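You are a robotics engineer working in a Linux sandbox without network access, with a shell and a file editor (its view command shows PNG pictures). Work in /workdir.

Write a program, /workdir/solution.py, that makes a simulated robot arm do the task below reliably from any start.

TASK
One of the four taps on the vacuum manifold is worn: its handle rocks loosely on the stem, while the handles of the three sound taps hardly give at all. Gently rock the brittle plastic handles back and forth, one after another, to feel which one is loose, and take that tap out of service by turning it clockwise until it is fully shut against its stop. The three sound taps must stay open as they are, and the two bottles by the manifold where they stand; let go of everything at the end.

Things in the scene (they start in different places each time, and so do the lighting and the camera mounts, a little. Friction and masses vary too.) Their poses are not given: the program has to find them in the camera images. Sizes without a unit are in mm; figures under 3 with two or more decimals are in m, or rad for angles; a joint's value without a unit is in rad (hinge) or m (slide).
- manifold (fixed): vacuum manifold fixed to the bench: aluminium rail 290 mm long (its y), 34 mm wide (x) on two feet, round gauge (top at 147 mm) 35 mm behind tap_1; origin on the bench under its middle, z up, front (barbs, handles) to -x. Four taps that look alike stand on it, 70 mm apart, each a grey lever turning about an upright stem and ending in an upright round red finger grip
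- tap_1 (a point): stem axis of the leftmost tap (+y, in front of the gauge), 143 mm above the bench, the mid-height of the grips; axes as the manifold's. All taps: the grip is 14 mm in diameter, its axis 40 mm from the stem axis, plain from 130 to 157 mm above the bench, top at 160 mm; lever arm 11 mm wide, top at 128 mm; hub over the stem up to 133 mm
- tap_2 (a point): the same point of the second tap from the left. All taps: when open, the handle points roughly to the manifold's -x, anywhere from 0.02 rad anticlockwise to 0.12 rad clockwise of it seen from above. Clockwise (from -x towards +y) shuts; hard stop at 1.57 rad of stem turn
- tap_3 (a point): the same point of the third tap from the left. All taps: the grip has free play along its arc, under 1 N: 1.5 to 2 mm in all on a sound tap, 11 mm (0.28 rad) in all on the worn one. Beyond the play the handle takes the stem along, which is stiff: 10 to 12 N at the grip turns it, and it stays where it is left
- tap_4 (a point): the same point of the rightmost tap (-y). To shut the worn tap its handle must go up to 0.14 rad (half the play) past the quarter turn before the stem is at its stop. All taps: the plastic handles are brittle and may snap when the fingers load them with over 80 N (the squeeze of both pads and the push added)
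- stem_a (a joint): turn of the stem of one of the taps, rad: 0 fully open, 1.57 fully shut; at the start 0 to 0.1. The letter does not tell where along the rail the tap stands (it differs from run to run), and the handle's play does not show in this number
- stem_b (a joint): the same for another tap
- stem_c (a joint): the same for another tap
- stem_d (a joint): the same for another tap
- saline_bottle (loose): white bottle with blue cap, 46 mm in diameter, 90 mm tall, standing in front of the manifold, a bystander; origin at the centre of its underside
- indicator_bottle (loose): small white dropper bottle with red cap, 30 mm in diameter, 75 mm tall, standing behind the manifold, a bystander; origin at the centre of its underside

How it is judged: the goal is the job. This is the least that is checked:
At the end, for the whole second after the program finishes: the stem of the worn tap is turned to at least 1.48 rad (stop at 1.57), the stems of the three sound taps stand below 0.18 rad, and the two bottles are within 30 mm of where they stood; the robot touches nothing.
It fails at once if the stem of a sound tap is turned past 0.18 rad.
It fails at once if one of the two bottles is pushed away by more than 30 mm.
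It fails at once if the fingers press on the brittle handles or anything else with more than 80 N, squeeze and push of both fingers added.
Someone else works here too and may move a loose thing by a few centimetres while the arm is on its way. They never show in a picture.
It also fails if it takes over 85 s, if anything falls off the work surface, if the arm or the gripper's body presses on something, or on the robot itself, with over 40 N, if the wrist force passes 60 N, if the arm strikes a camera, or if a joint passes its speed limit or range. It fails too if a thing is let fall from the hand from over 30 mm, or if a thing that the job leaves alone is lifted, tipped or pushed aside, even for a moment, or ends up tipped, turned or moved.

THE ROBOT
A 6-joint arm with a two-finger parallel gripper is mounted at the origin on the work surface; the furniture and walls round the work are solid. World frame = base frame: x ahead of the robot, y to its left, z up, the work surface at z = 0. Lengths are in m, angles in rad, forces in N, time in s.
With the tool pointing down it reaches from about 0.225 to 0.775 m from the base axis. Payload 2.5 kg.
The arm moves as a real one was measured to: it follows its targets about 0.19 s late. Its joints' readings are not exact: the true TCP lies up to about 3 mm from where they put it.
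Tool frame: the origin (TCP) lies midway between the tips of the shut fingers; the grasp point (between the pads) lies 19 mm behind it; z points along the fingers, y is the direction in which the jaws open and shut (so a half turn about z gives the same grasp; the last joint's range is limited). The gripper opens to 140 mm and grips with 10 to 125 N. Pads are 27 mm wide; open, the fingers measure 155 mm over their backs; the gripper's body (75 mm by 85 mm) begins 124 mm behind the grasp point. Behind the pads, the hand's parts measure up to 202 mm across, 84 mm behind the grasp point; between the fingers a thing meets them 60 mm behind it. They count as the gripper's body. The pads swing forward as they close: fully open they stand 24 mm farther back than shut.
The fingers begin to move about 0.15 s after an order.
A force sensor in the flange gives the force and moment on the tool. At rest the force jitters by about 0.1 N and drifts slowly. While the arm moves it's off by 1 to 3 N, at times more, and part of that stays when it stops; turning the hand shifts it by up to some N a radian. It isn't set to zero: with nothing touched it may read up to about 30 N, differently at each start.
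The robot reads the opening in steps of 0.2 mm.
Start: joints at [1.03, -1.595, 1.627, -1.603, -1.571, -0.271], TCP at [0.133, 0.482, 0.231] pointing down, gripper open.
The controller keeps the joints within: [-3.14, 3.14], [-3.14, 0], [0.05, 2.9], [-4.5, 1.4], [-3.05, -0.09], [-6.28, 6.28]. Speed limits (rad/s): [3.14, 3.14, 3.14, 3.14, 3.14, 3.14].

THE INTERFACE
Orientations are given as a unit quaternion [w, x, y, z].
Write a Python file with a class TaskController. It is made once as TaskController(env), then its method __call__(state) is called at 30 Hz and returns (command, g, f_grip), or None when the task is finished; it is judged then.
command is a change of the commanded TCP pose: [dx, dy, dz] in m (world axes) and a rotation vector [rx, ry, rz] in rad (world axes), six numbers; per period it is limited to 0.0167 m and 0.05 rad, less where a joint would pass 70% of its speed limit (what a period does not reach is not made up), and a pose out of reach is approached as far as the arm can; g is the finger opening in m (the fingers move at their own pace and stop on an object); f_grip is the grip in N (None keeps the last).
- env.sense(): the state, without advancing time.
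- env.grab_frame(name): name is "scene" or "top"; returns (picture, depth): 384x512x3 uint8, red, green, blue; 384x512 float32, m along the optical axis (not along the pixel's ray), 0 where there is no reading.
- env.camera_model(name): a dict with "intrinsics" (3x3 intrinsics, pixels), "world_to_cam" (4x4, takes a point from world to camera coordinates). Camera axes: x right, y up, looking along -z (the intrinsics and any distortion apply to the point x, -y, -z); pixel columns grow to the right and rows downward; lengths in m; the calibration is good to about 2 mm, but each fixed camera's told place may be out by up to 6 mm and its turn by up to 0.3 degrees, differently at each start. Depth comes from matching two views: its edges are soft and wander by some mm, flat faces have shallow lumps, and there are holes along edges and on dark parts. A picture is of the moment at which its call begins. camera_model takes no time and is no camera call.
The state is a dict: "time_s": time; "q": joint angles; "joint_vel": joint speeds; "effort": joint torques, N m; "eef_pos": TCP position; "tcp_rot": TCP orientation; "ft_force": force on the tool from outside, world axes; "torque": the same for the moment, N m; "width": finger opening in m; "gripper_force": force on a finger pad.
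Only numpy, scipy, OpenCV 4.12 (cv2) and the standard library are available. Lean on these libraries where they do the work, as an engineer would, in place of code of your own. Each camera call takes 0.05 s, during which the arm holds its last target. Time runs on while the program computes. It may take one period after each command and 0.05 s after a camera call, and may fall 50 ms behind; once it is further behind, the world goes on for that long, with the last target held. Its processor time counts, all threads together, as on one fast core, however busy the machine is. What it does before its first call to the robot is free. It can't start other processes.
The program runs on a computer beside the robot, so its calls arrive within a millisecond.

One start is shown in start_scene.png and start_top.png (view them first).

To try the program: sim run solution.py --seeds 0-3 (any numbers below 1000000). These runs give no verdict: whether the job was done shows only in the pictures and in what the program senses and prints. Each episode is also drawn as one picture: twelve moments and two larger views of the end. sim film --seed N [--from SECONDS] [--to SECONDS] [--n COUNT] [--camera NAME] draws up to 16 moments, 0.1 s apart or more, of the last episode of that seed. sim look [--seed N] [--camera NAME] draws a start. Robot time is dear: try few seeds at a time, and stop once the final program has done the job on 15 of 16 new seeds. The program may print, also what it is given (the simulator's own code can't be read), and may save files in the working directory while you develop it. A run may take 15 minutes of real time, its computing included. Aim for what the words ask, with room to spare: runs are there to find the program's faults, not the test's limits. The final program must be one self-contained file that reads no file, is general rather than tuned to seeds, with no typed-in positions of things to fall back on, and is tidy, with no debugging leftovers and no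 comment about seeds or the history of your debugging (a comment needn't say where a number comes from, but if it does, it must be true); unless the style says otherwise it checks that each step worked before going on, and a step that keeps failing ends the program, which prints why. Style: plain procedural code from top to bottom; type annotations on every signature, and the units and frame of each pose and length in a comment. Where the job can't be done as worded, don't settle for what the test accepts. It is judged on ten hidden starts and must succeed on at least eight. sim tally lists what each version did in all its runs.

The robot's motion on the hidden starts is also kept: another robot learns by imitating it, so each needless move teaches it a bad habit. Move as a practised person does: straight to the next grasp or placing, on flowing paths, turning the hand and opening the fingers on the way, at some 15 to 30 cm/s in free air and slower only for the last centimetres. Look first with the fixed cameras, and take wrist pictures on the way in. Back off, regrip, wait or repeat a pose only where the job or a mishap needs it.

View /workdir/start_scene.png

View /workdir/start_top.png

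```bash
cd /workdir; ls -la; sim --help; sim run --help; sim look --help; sim film --help; python3 -c "import matplotlib, PIL; print('ok')"; nproc
```

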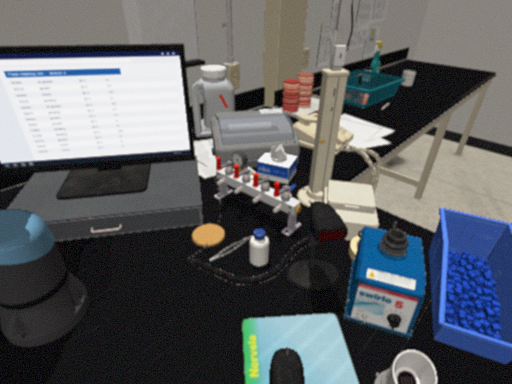

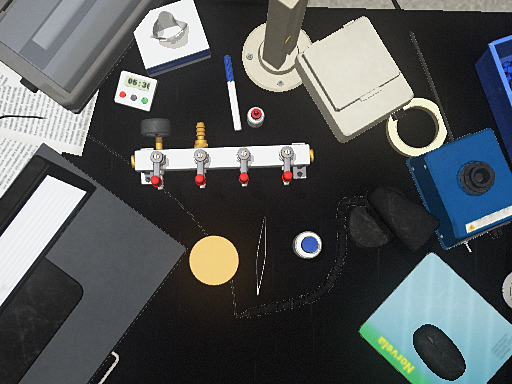

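```text
total 716
drwxr-xr-x  3 agent agent   4096 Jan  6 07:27 .
drwxr-xr-x 23 root  root    4096 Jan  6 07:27 ..
drwxr-xr-x  2 agent agent   4096 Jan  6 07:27 pics
-rw-r--r--  1 agent agent 358352 Jan  1  1970 start_scene.png
-rw-r--r--  1 agent agent 358937 Jan  1  1970 start_top.png
usage: sim [-h] {run,look,film,tally} ...

positional arguments:
  {run,look,film,tally}

options:
  -h, --help            show this help message and exit
usage: sim run [-h] [--seeds SEEDS] [--film] program

positional arguments:
  program

options:
  -h, --help     show this help message and exit
  --seeds SEEDS
  --film
usage: sim look [-h] [--seed SEED] [--camera CAMERA]

options:
  -h, --help       show this help message and exit
  --seed SEED
  --camera CAMERA
usage: sim film [-h] [--seed SEED] [--from START] [--to STOP] [--n N]
                [--camera CAMERA]

options:
  -h, --help       show this help message and exit
  --seed SEED
  --from START
  --to STOP
  --n N
  --camera CAMERA
4
Traceback (most recent call last):
  File "<string>", line 1, in <module>
    import matplotlib, PIL; print('ok')
    ^^^^^^^^^^^^^^^^^^^^^^
ModuleNotFoundError: No module named 'matplotlib'
```

```bash
cd /workdir; mkdir -p dev; cat > dev/cap.py <<'E'
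import numpy as np, os, glob
class TaskController:
    def __init__(self, env):
        d={}
        for n in ("top","scene"):
            m=env.camera_model(n)
            d[n+"_K"]=np.array(m["intrinsics"]); d[n+"_W"]=np.array(m["world_to_cam"])
            for k in range(3):
                d[f"{n}_rgb{k}"],d[f"{n}_d{k}"]=env.grab_frame(n)
            print(n,m)
        print(env.sense())
        i=len(glob.glob("/workdir/dev/cap*.npz"))
        np.savez(f"/workdir/dev/cap{i}.npz",**d)
    def __call__(self,s): return None
E
sim run dev/cap.py --seeds 0-3; ls dev pics
```

```text
seed 0: ran (1.6 s)
  peaks (forces smoothed over 0.04 s; joint_speed as a share of its limit): {'wrist_N': 0.03, 'joint_speed': 0.0}
  printed:
    top {'intrinsics': array([[816.37528966,   0.        , 249.47938241],
           [  0.        , 816.37528966, 187.56861427],
           [  0.        ,   0.        ,   1.        ]]), 'world_to_cam': array([[ 0.00267312, -0.99999498,  0.00169874, -0.07519382],
           [ 0.99599395,  0.00281425,  0.08937634, -0.53194088],
           [-0.08938067,  0.00145302,  0.99599648, -1.37537659],
           [ 0.        ,  0.        ,  0.        ,  1.        ]])}
    scene {'intrinsics': array([[315.9025874 ,   0.        , 257.50523889],
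           [  0.        , 315.9025874 , 191.60778751],
           [  0.        ,   0.        ,   1.        ]]), 'world_to_cam': array([[ 0.70164329, -0.71196238, -0.02839498, -0.42132604],
           [ 0.38915889,  0.34952714,  0.8522829 , -0.24880944],
           [-0.59686854, -0.60904873,  0.52230986, -0.65550068],
           [ 0.        ,  0.        ,  0.        ,  1.        ]])}
    {'time_s': 0.3, 'q': array([ 1.029708, -1.5945  ,  1.6272  , -1.6035  , -1.5708  , -0.271296]), 'joint_vel': array([ 0.00039323,  0.00115738, -0.00020281,  0.00060198,  0.00033698,
           -0.0007675 ]), 'effort': array([-7.74802832e-04, -2.25467457e+01, -2.37237892e+01, -2.65013921e+00,
           -7.67807157e-03, -6.71950658e-03]), 'eef_pos': array([0.13326155, 0.48192304, 0.23119886]), 'tcp_rot': array([1.02624917e-06, 7.95779895e-01, 6.05585964e-01, 2.38600723e-06]), 'ft_force': array([  9.32802991,  18.39874915, -30.86514123]), 'torque': array([ 0.4630751 , -0.56900403, -0.19178274]), 'gripper_force': 0.0, 'width': 0.140049}
seed 1: ran (1.6 s)
  peaks (forces smoothed over 0.04 s; joint_speed as a share of its limit): {'wrist_N': 0.03, 'joint_speed': 0.0}
  printed:
    top {'intrinsics': array([[816.37528966,   0.        , 249.47938241],
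           [  0.        , 816.37528966, 187.56861427],
           [  0.        ,   0.        ,   1.        ]]), 'world_to_cam': array([[-0.01928165, -0.9998    ,  0.00530908, -0.08202928],
           [ 0.99770981, -0.01889647,  0.06494664, -0.49925343],
           [-0.06483332,  0.0065492 ,  0.99787462, -1.38313652],
           [ 0.        ,  0.        ,  0.        ,  1.        ]])}
    scene {'intrinsics': array([[315.9025874 ,   0.        , 257.50523889],
           [  0.        , 315.9025874 , 191.60778751],
           [  0.        ,   0.        ,   1.        ]]), 'world_to_cam': array([[ 0.70413373, -0.71005984, -0.00327329, -0.43211547],
           [ 0.37047177,  0.36343937,  0.85478798, -0.25658266],
           [-0.60576098, -0.60309771,  0.51896704, -0.63053475],
           [ 0.        ,  0.        ,  0.        ,  1.        ]])}
    {'time_s': 0.3, 'q': array([ 1.029696, -1.5945  ,  1.627212, -1.603488, -1.5708  , -0.271296]), 'joint_vel': array([ 5.97227804e-04,  3.81363844e-05, -2.00675948e-04, -3.51282327e-04,
            1.35930298e-04, -4.14837482e-04]), 'effort': array([ 1.40328646e-03, -2.25381697e+01, -2.37300068e+01, -2.63658358e+00,
           -2.09846461e-03, -7.67521330e-03]), 'eef_pos': array([0.133263  , 0.48191423, 0.23119176]), 'tcp_rot': array([ 5.46839252e-06,  7.95783528e-01,  6.05581189e-01, -8.76153182e-06]), 'ft_force': array([  2.58034801, -17.55843367,  -7.93139868]), 'torque': array([-0.20019354,  0.05233397, -0.20544808]), 'gripper_force': 0.0, 'width': 0.140049}
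seed 2: ran (1.6 s)
  peaks (forces smoothed over 0.04 s; joint_speed as a share of its limit): {'wrist_N': 0.03, 'joint_speed': 0.0}
  printed:
    top {'intrinsics': array([[816.37528966,   0.        , 249.47938241],
           [  0.        , 816.37528966, 187.56861427],
           [  0.        ,   0.        ,   1.        ]]), 'world_to_cam': array([[-0.02936344, -0.99955413, -0.00541635, -0.07051951],
           [ 0.99582461, -0.02972159,  0.08631327, -0.51861524],
           [-0.08643577, -0.00285928,  0.99625332, -1.40280054],
           [ 0.        ,  0.        ,  0.        ,  1.        ]])}
    scene {'intrinsics': array([[315.9025874 ,   0.        , 257.50523889],
           [  0.        , 315.9025874 , 191.60778751],
           [  0.        ,   0.        ,   1.        ]]), 'world_to_cam': array([[ 0.7077112 , -0.70649588,  0.00290342, -0.43190033],
           [ 0.37225172,  0.37637863,  0.84839129, -0.23567876],
           [-0.60047774, -0.59933521,  0.52936167, -0.66090413],
           [ 0.        ,  0.        ,  0.        ,  1.        ]])}
    {'time_s': 0.3, 'q': array([ 1.029696, -1.594488,  1.6272  , -1.6035  , -1.5708  , -0.271296]), 'joint_vel': array([ 6.15825263e-05,  1.17432512e-04, -7.69247326e-04, -6.35215194e-04,
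            8.30434354e-04, -1.19759627e-03]), 'effort': array([ 2.73598365e-03, -2.25495060e+01, -2.37230536e+01, -2.63808125e+00,
           -7.16933695e-03, -1.13352839e-02]), 'eef_pos': array([0.13326775, 0.48192214, 0.23119308]), 'tcp_rot': array([ 3.24732800e-06,  7.95783528e-01,  6.05581189e-01, -3.18776538e-06]), 'ft_force': array([ -0.54769008,  -6.90922919, -26.33697873]), 'torque': array([ 0.20300697,  0.37256672, -0.09966032]), 'gripper_force': 0.0, 'width': 0.140049}
seed 3: ran (1.6 s)
  peaks (forces smoothed over 0.04 s; joint_speed as a share of its limit): {'wrist_N': 0.03, 'joint_speed': 0.0}
  printed:
    top {'intrinsics': array([[816.37528966,   0.        , 249.47938241],
           [  0.        , 816.37528966, 187.56861427],
           [  0.        ,   0.        ,   1.        ]]), 'world_to_cam': array([[-0.01249498, -0.9999159 , -0.00347529, -0.08023555],
           [ 0.99728833, -0.01271408,  0.07248675, -0.51257056],
           [-0.07252484, -0.00256014,  0.99736332, -1.40366832],
           [ 0.        ,  0.        ,  0.        ,  1.        ]])}
    scene {'intrinsics': array([[315.9025874 ,   0.        , 257.50523889],
           [  0.        , 315.9025874 , 191.60778751],
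           [  0.        ,   0.        ,   1.        ]]), 'world_to_cam': array([[ 0.7327783 , -0.68006357,  0.02344154, -0.42610012],
           [ 0.33871646,  0.39441682,  0.85422862, -0.23944614],
           [-0.5901755 , -0.61802016,  0.51936881, -0.65616751],
           [ 0.        ,  0.        ,  0.        ,  1.        ]])}
    {'time_s': 0.3, 'q': array([ 1.029708, -1.5945  ,  1.6272  , -1.6035  , -1.5708  , -0.271296]), 'joint_vel': array([-4.32457097e-04, -3.81309169e-05,  2.44697798e-04, -6.71402745e-04,
            6.18481487e-04, -5.65408799e-04]), 'effort': array([ 1.55197405e-02, -2.25441801e+01, -2.37208903e+01, -2.63325085e+00,
           -1.79561127e-03, -1.30282621e-02]), 'eef_pos': array([0.13326155, 0.48192304, 0.23119886]), 'tcp_rot': array([1.02624917e-06, 7.95779895e-01, 6.05585964e-01, 2.38600723e-06]), 'ft_force': array([ 8.61284588, -0.02427816,  0.59490988]), 'torque': array([ 0.00719818, -0.10442494, -0.06518402]), 'gripper_force': 0.0, 'width': 0.140049}
4 run
dev:
cap.py
cap0.npz
cap1.npz
cap2.npz
cap3.npz

pics:
```

```bash
cd /workdir; cat > dev/v.py <<'E'
import numpy as np, cv2
rows=[]
for i in range(4):
    d=np.load(f"dev/cap{i}.npz")
    K,W=d["top_K"],d["top_W"]; D=d["top_d0"]; rgb=d["top_rgb0"]
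    v,u=np.mgrid[:384,:512]
    pc=np.stack([(u-K[0,2])/K[0,0]*D,-(v-K[1,2])/K[1,1]*D,-D],-1)
    Wi=np.linalg.inv(W); P=pc@Wi[:3,:3].T+Wi[:3,3]
    print(Wi[:3,3], np.linalg.inv(d["scene_W"])[:3,3])
    z=np.clip(P[...,2]/0.3,0,1); im=cv2.applyColorMap((z*255).astype(np.uint8),cv2.COLORMAP_TURBO); im[D==0]=0
    rows.append(np.hstack([rgb[...,::-1],im,d["scene_rgb0"][...,::-1]]))
cv2.imwrite("dev/a.png",np.vstack(rows))
E
python3 dev/v.py
```

View /workdir/dev/a.png

```text
[ 0.39312697 -0.08991313  1.44192612] [-0.0034657  -0.61253447  0.55105912]
[ 0.40685505 -0.08238857  1.41305715] [ 0.01737036 -0.59384966  0.5451361 ]
[ 0.40707882 -0.07169797  1.4175409 ] [ 0.00119926 -0.6122345   0.54246695]
[ 0.40837728 -0.09033926  1.43684303] [ 0.00608728 -0.60085834  0.55532312]
```

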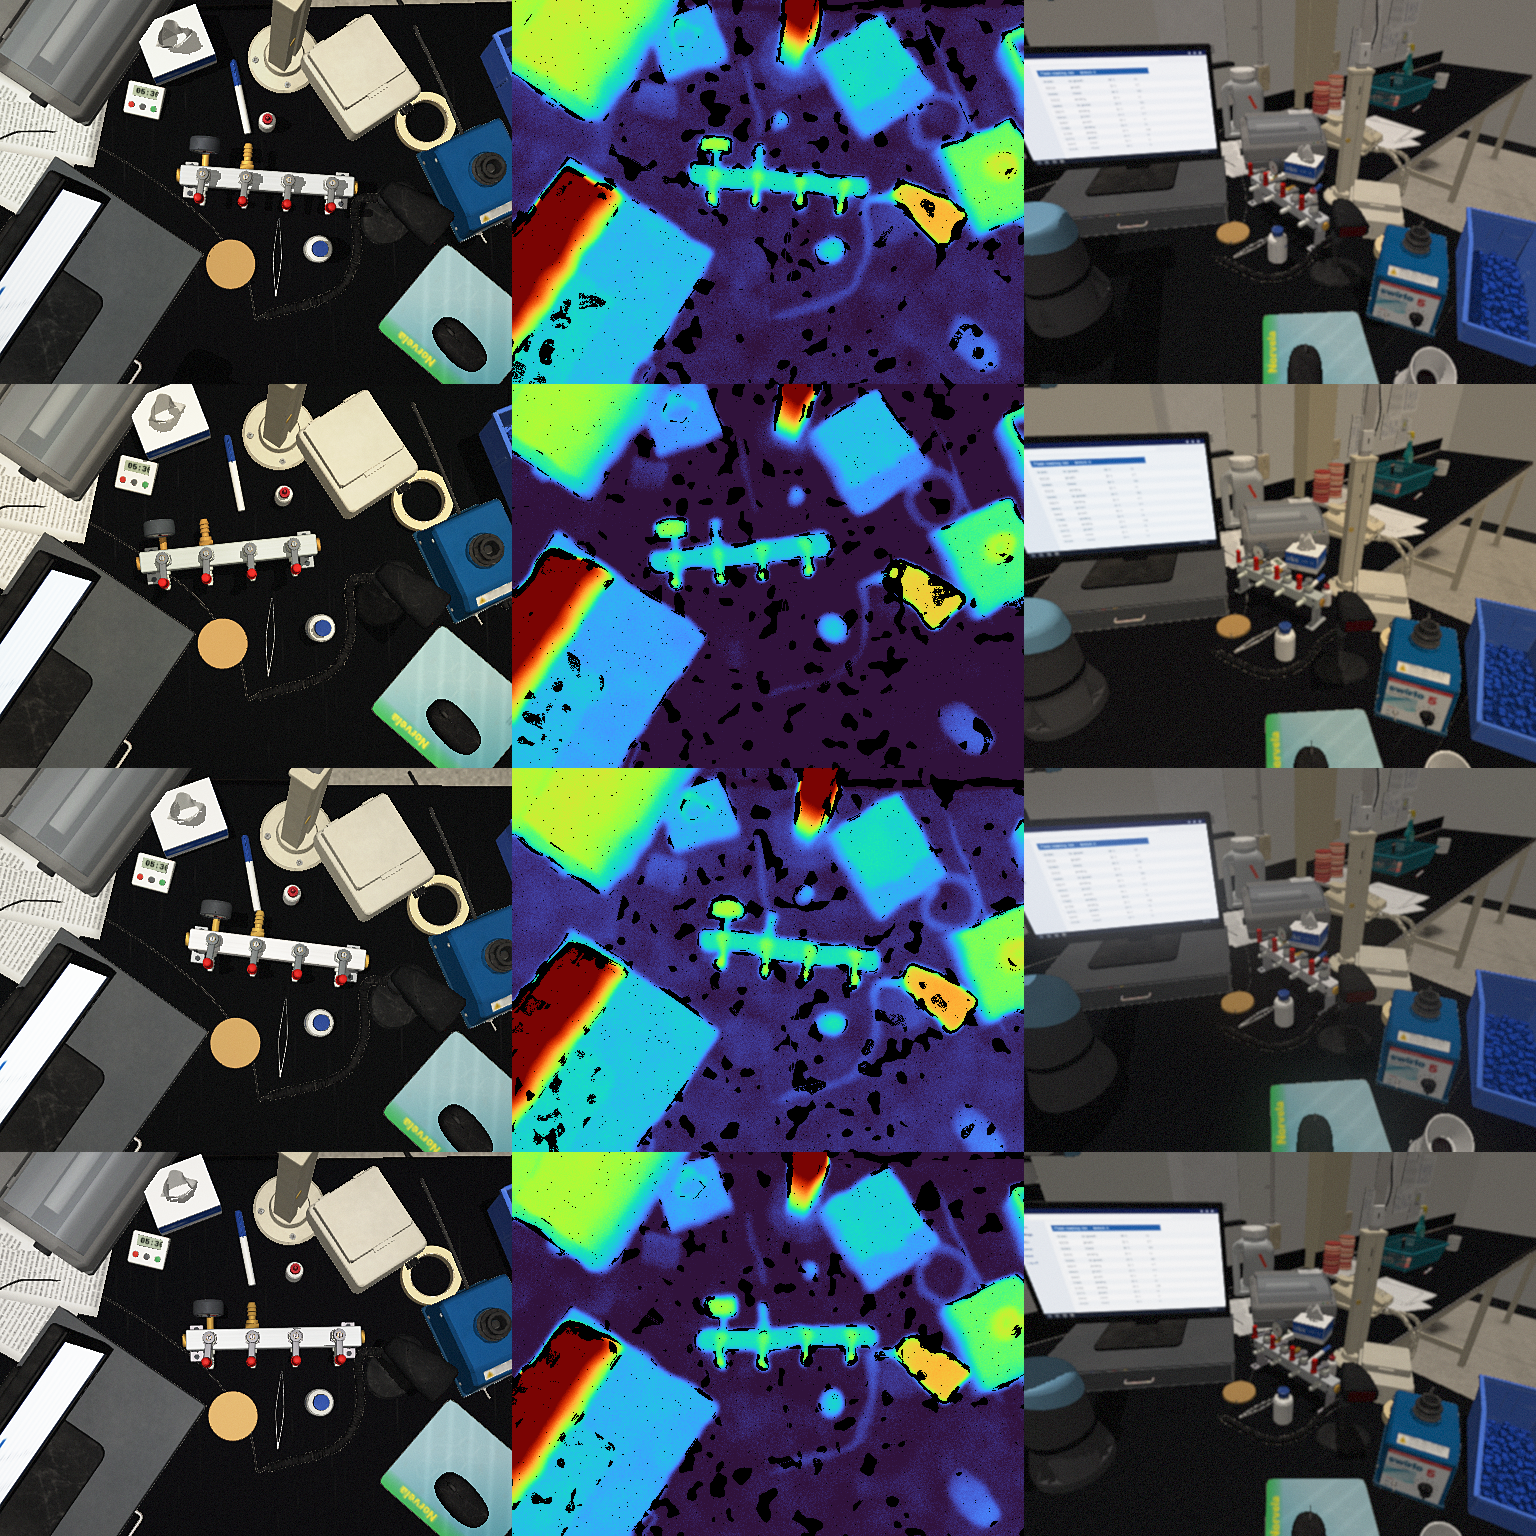

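```bash
cd /workdir; cat > dev/v2.py <<'E'
import numpy as np, cv2
def cloud(d,n,k=0):
    K,W=d[n+"_K"],d[n+"_W"]; D=d[f"{n}_d{k}"]
    v,u=np.mgrid[:384,:512]
    pc=np.stack([(u-K[0,2])/K[0,0]*D,-(v-K[1,2])/K[1,1]*D,-D],-1)
    Wi=np.linalg.inv(W); return (pc@Wi[:3,:3].T+Wi[:3,3])[D>0]
rows=[];hm=[]
for i in range(4):
    d=np.load(f"dev/cap{i}.npz")
    rows.append(cv2.resize(d["top_rgb0"][125:225,125:380,::-1],None,fx=5,fy=4,interpolation=cv2.INTER_CUBIC))
    if i<2:
        P=np.vstack([cloud(d,"top"),cloud(d,"scene")])
        H=np.zeros((240,280)); r=((1.0-P[:,0])/0.005).astype(int); c=((0.8-P[:,1])/0.005).astype(int)
        ok=(r>=0)&(r<240)&(c>=0)&(c<280); np.maximum.at(H,(r[ok],c[ok]),P[ok,2]+0.02)
        im=cv2.applyColorMap((np.clip(H/0.6,0,1)*255).astype(np.uint8),cv2.COLORMAP_TURBO); im=cv2.resize(im,None,fx=3,fy=3,interpolation=0)
        for x in np.arange(-0.1,1,0.1): y=int((1-x)/0.005*3); cv2.line(im,(0,y),(840,y),(90,90,90)); cv2.putText(im,f"{x:.1f}",(0,y),0,.4,(255,255,255))
        for x in np.arange(-0.5,0.8,0.1): y=int((.8-x)/0.005*3); cv2.line(im,(y,0),(y,720),(90,90,90)); cv2.putText(im,f"{x:.1f}",(y,12),0,.4,(255,255,255))
        cv2.circle(im,(int((.8-.482)*600),int((1-.133)*600)),6,(255,255,255),2)
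        hm.append(im)
        for x in np.arange(0.1,0.8,0.05):
            print(f"{x:.2f}"," ".join(f"{H[int((1-x)/.005)-5:int((1-x)/.005)+5,int((.8-y)/.005)-5:int((.8-y)/.005)+5].max()-0.02:5.2f}" for y in np.arange(0.6,-0.45,-0.05)))
cv2.imwrite("dev/a.png",np.vstack(rows)); cv2.imwrite("dev/b.png",np.hstack(hm))
E
python3 dev/v2.py; sim look --seed 0 --camera x
```

View /workdir/dev/a.png

View /workdir/dev/b.png

```text
0.10  0.06  0.07  0.11  0.28  0.40  0.07  0.08  0.08  0.09  0.07  0.00  0.00  0.01  0.00  0.00  0.00  0.00  0.00  0.00  0.00 -0.02
0.15  0.05  0.45  0.46  0.46  0.45  0.44  0.09  0.08  0.07  0.07  0.00  0.00  0.00  0.00  0.00  0.00  0.01  0.01  0.01  0.01  0.02
0.20  0.54  0.45 -0.02  0.08  0.44  0.44  0.44  0.10  0.09  0.09  0.07  0.02  0.02  0.01  0.01  0.01  0.01  0.01  0.01  0.02  0.04
0.25  0.54  0.53  0.54 -0.02  0.44  0.44  0.44  0.10  0.09  0.09  0.08  0.02  0.01  0.01  0.01  0.02  0.01  0.01  0.02  0.02  0.05
0.30  0.54  0.54  0.43  0.44  0.44  0.44  0.44  0.44  0.10  0.10  0.09  0.08  0.01  0.02  0.02  0.03  0.03  0.02  0.02  0.02  0.04
0.35  0.54 -0.02 -0.02 -0.02 -0.02  0.08  0.44  0.45  0.44  0.09  0.09  0.08  0.08  0.02  0.02  0.01  0.07  0.03  0.02  0.01  0.02
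0.40  0.53  0.42 -0.02 -0.02 -0.02 -0.02  0.09  0.44  0.45  0.09  0.08  0.09  0.08  0.02  0.02  0.07  0.10  0.03  0.16  0.20  0.19
0.45  0.53  0.41 -0.02 -0.02 -0.02  0.04  0.10  0.44  0.45  0.45  0.09  0.08  0.13  0.16  0.14  0.16  0.16  0.05  0.20  0.21  0.21
0.50  0.53 -0.02 -0.02 -0.02 -0.02  0.03  0.43  0.29  0.44  0.45  0.08  0.10  0.16  0.15  0.15  0.16  0.14  0.16  0.20  0.20  0.14
0.55  0.53  0.53  0.53 -0.02 -0.02  0.02  0.05  0.32  0.33  0.03  0.03  0.10  0.16  0.15  0.14  0.11  0.11  0.11  0.02  0.04  0.14
0.60  0.53  0.53  0.53  0.41 -0.02  0.26  0.31  0.03  0.07  0.02  0.02  0.12  0.16  0.15  0.08  0.07  0.04  0.09  0.10  0.09  0.11
0.65 -0.02 -0.02  0.53 -0.02  0.24  0.29  0.07  0.15  0.16  0.12  0.09  0.10  0.03  0.04  0.07  0.07  0.09  0.10  0.10  0.08  0.09
0.70 -0.02 -0.02  0.53  0.27  0.01  0.13  0.17  0.18  0.17  0.16  0.08  0.08  0.08  0.02  0.20  0.54  0.10  0.10  0.10  0.10  0.06
0.75 -0.02  0.24  0.53  0.09  0.13  0.15  0.17  0.17  0.17  0.17  0.15  0.11  0.11  0.07  0.53  0.54  0.39  0.10  0.10  0.09  0.02
0.10  0.06  0.06  0.06  0.23  0.34  0.07  0.07  0.08  0.09  0.05  0.00  0.01  0.03  0.00  0.00  0.00  0.00  0.00 -0.00 -0.02 -0.02
0.15  0.04  0.02  0.08  0.10  0.44  0.44  0.09  0.08  0.07  0.07  0.00  0.00  0.01  0.00  0.00  0.00  0.00  0.00  0.00  0.00  0.00
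0.20  0.52  0.43 -0.02  0.44  0.44  0.54  0.55  0.09  0.08  0.07  0.07  0.00  0.00  0.00  0.00  0.00  0.00  0.00  0.00  0.00  0.04
0.25  0.54  0.54 -0.02 -0.02  0.44  0.54  0.55  0.09  0.08  0.07  0.07  0.00  0.00  0.00  0.00  0.00  0.00  0.00  0.01  0.01  0.04
0.30  0.55  0.43  0.42 -0.02 -0.02  0.44  0.44  0.44  0.09  0.08  0.08  0.08  0.01  0.01  0.02  0.01  0.02  0.02  0.00  0.00  0.02
0.35  0.55  0.42  0.42 -0.02 -0.02  0.44  0.44  0.44  0.44  0.08  0.08  0.08  0.07  0.01  0.01  0.00  0.06  0.03  0.00  0.00  0.00
0.40  0.55  0.42  0.42 -0.02 -0.02 -0.02  0.44  0.44  0.44  0.08  0.07  0.07  0.07  0.01  0.01  0.01  0.09  0.09  0.02  0.19  0.19
0.45  0.55  0.41  0.42 -0.02  0.42  0.43  0.10  0.44  0.45  0.45  0.08  0.15  0.13  0.14  0.05  0.01  0.06  0.04  0.20  0.20  0.20
0.50  0.55  0.41 -0.02 -0.02 -0.02  0.02  0.43  0.12  0.44  0.44  0.09  0.15  0.15  0.16  0.16  0.16  0.15  0.15  0.19  0.19  0.13
0.55  0.55  0.41  0.41 -0.02 -0.02  0.42  0.43  0.43  0.09  0.09  0.12  0.15  0.13  0.12  0.13  0.13  0.11  0.14  0.13  0.02  0.13
0.60  0.55  0.55  0.55  0.41 -0.02  0.42  0.42  0.05  0.08  0.07  0.12  0.14  0.08  0.08  0.08  0.08  0.08  0.11  0.10  0.08  0.10
0.65 -0.02 -0.02  0.55  0.41  0.40  0.42  0.10  0.15  0.15  0.11  0.02  0.02  0.03  0.04  0.05  0.06  0.08  0.09  0.09  0.07  0.09
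0.70 -0.02 -0.02  0.55  0.41  0.01  0.13  0.16  0.16  0.16  0.15  0.08  0.07  0.07  0.03  0.33  0.45  0.09  0.09  0.09  0.09  0.05
0.75 -0.02  0.07  0.55  0.04  0.13  0.15  0.16  0.16  0.16  0.15  0.14  0.11  0.10  0.07  0.53  0.54  0.39  0.09  0.09  0.09  0.03
refused: cameras: scene, top
```

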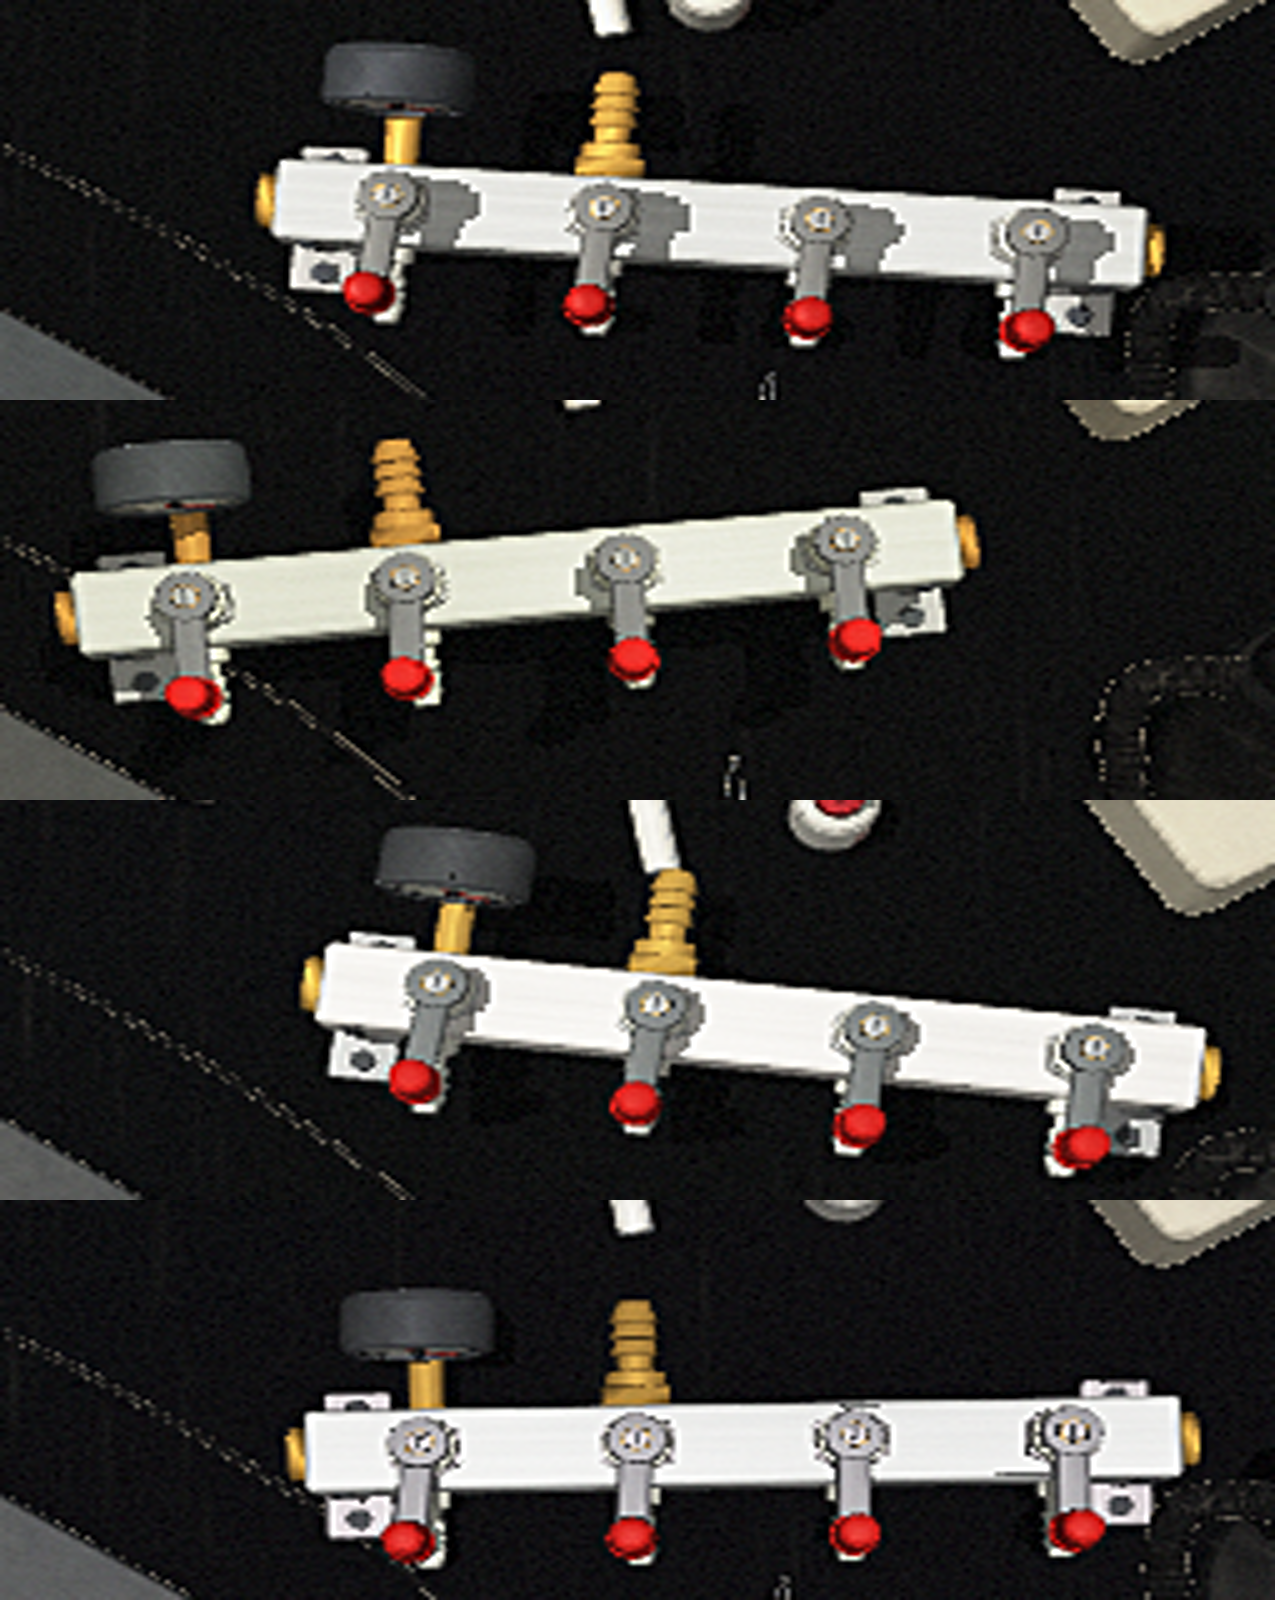

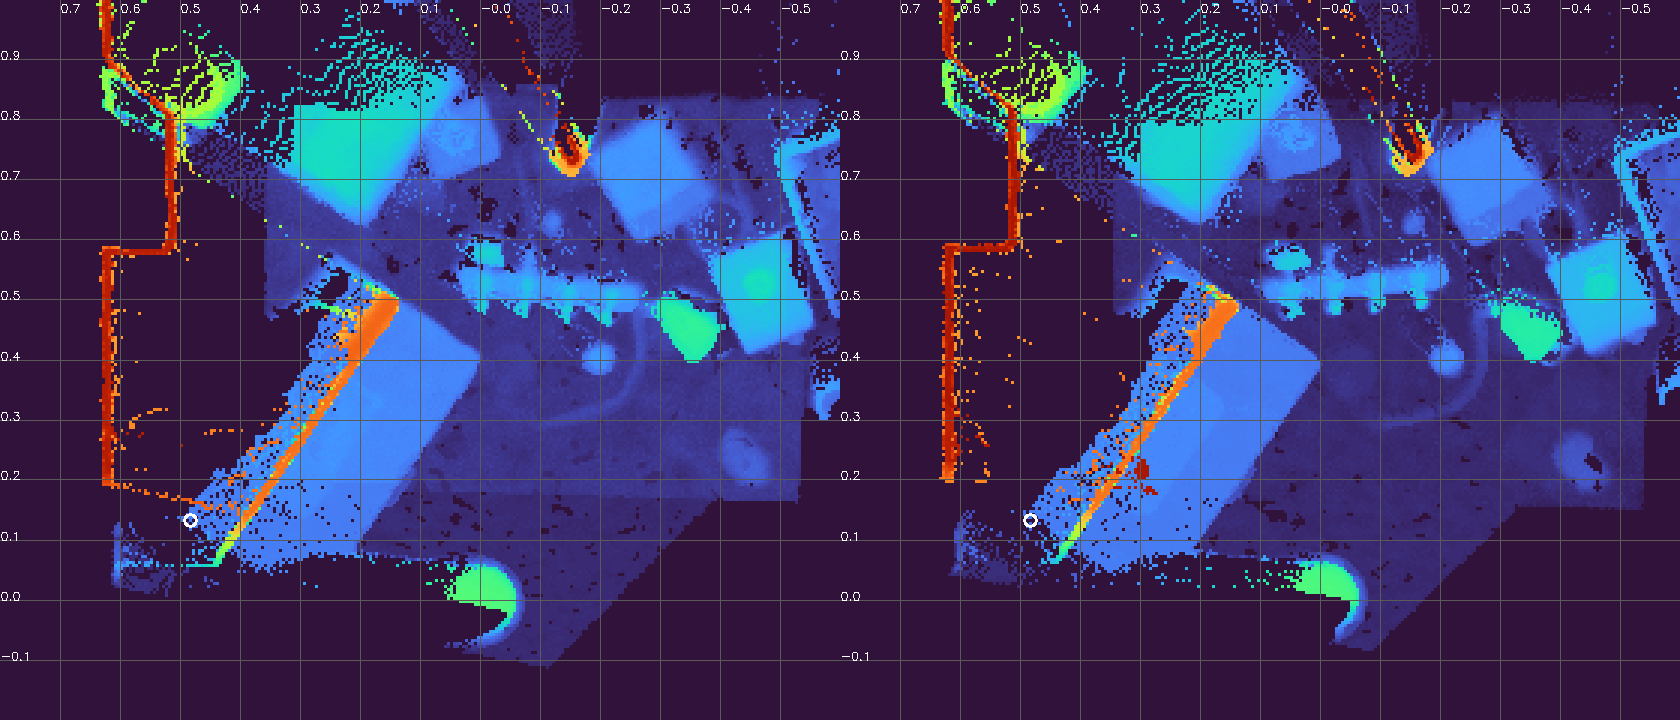

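```bash
cd /workdir; time (for s in $(seq 4 27); do sim look --seed $s --camera top; done) ; ls pics | head -40; sim tally
```

```text
picture: /workdir/pics/look_2.png
picture: /workdir/pics/look_3.png
picture: /workdir/pics/look_4.png
picture: /workdir/pics/look_5.png
picture: /workdir/pics/look_6.png
picture: /workdir/pics/look_7.png
picture: /workdir/pics/look_8.png
picture: /workdir/pics/look_9.png
picture: /workdir/pics/look_10.png
picture: /workdir/pics/look_11.png
picture: /workdir/pics/look_12.png
picture: /workdir/pics/look_13.png
picture: /workdir/pics/look_14.png
picture: /workdir/pics/look_15.png
picture: /workdir/pics/look_16.png
picture: /workdir/pics/look_17.png
picture: /workdir/pics/look_18.png
picture: /workdir/pics/look_19.png
picture: /workdir/pics/look_20.png
picture: /workdir/pics/look_21.png
picture: /workdir/pics/look_22.png
picture: /workdir/pics/look_23.png
picture: /workdir/pics/look_24.png
picture: /workdir/pics/look_25.png
look_10.png
look_11.png
look_12.png
look_13.png
look_14.png
look_15.png
look_16.png
look_17.png
look_18.png
look_19.png
look_2.png
look_20.png
look_21.png
look_22.png
look_23.png
look_24.png
look_25.png
look_3.png
look_4.png
look_5.png
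look_6.png
look_7.png
look_8.png
look_9.png
version 1, dev/cap.py: 4 runs, on seeds 0-3; peak wrist force 0 N, highest fall 0 mm, largest shift of a thing to be left alone 0 mm
The program as it stands hasn't run.

real	2m13.582s
user	0m1.381s
sys	0m0.335s
```

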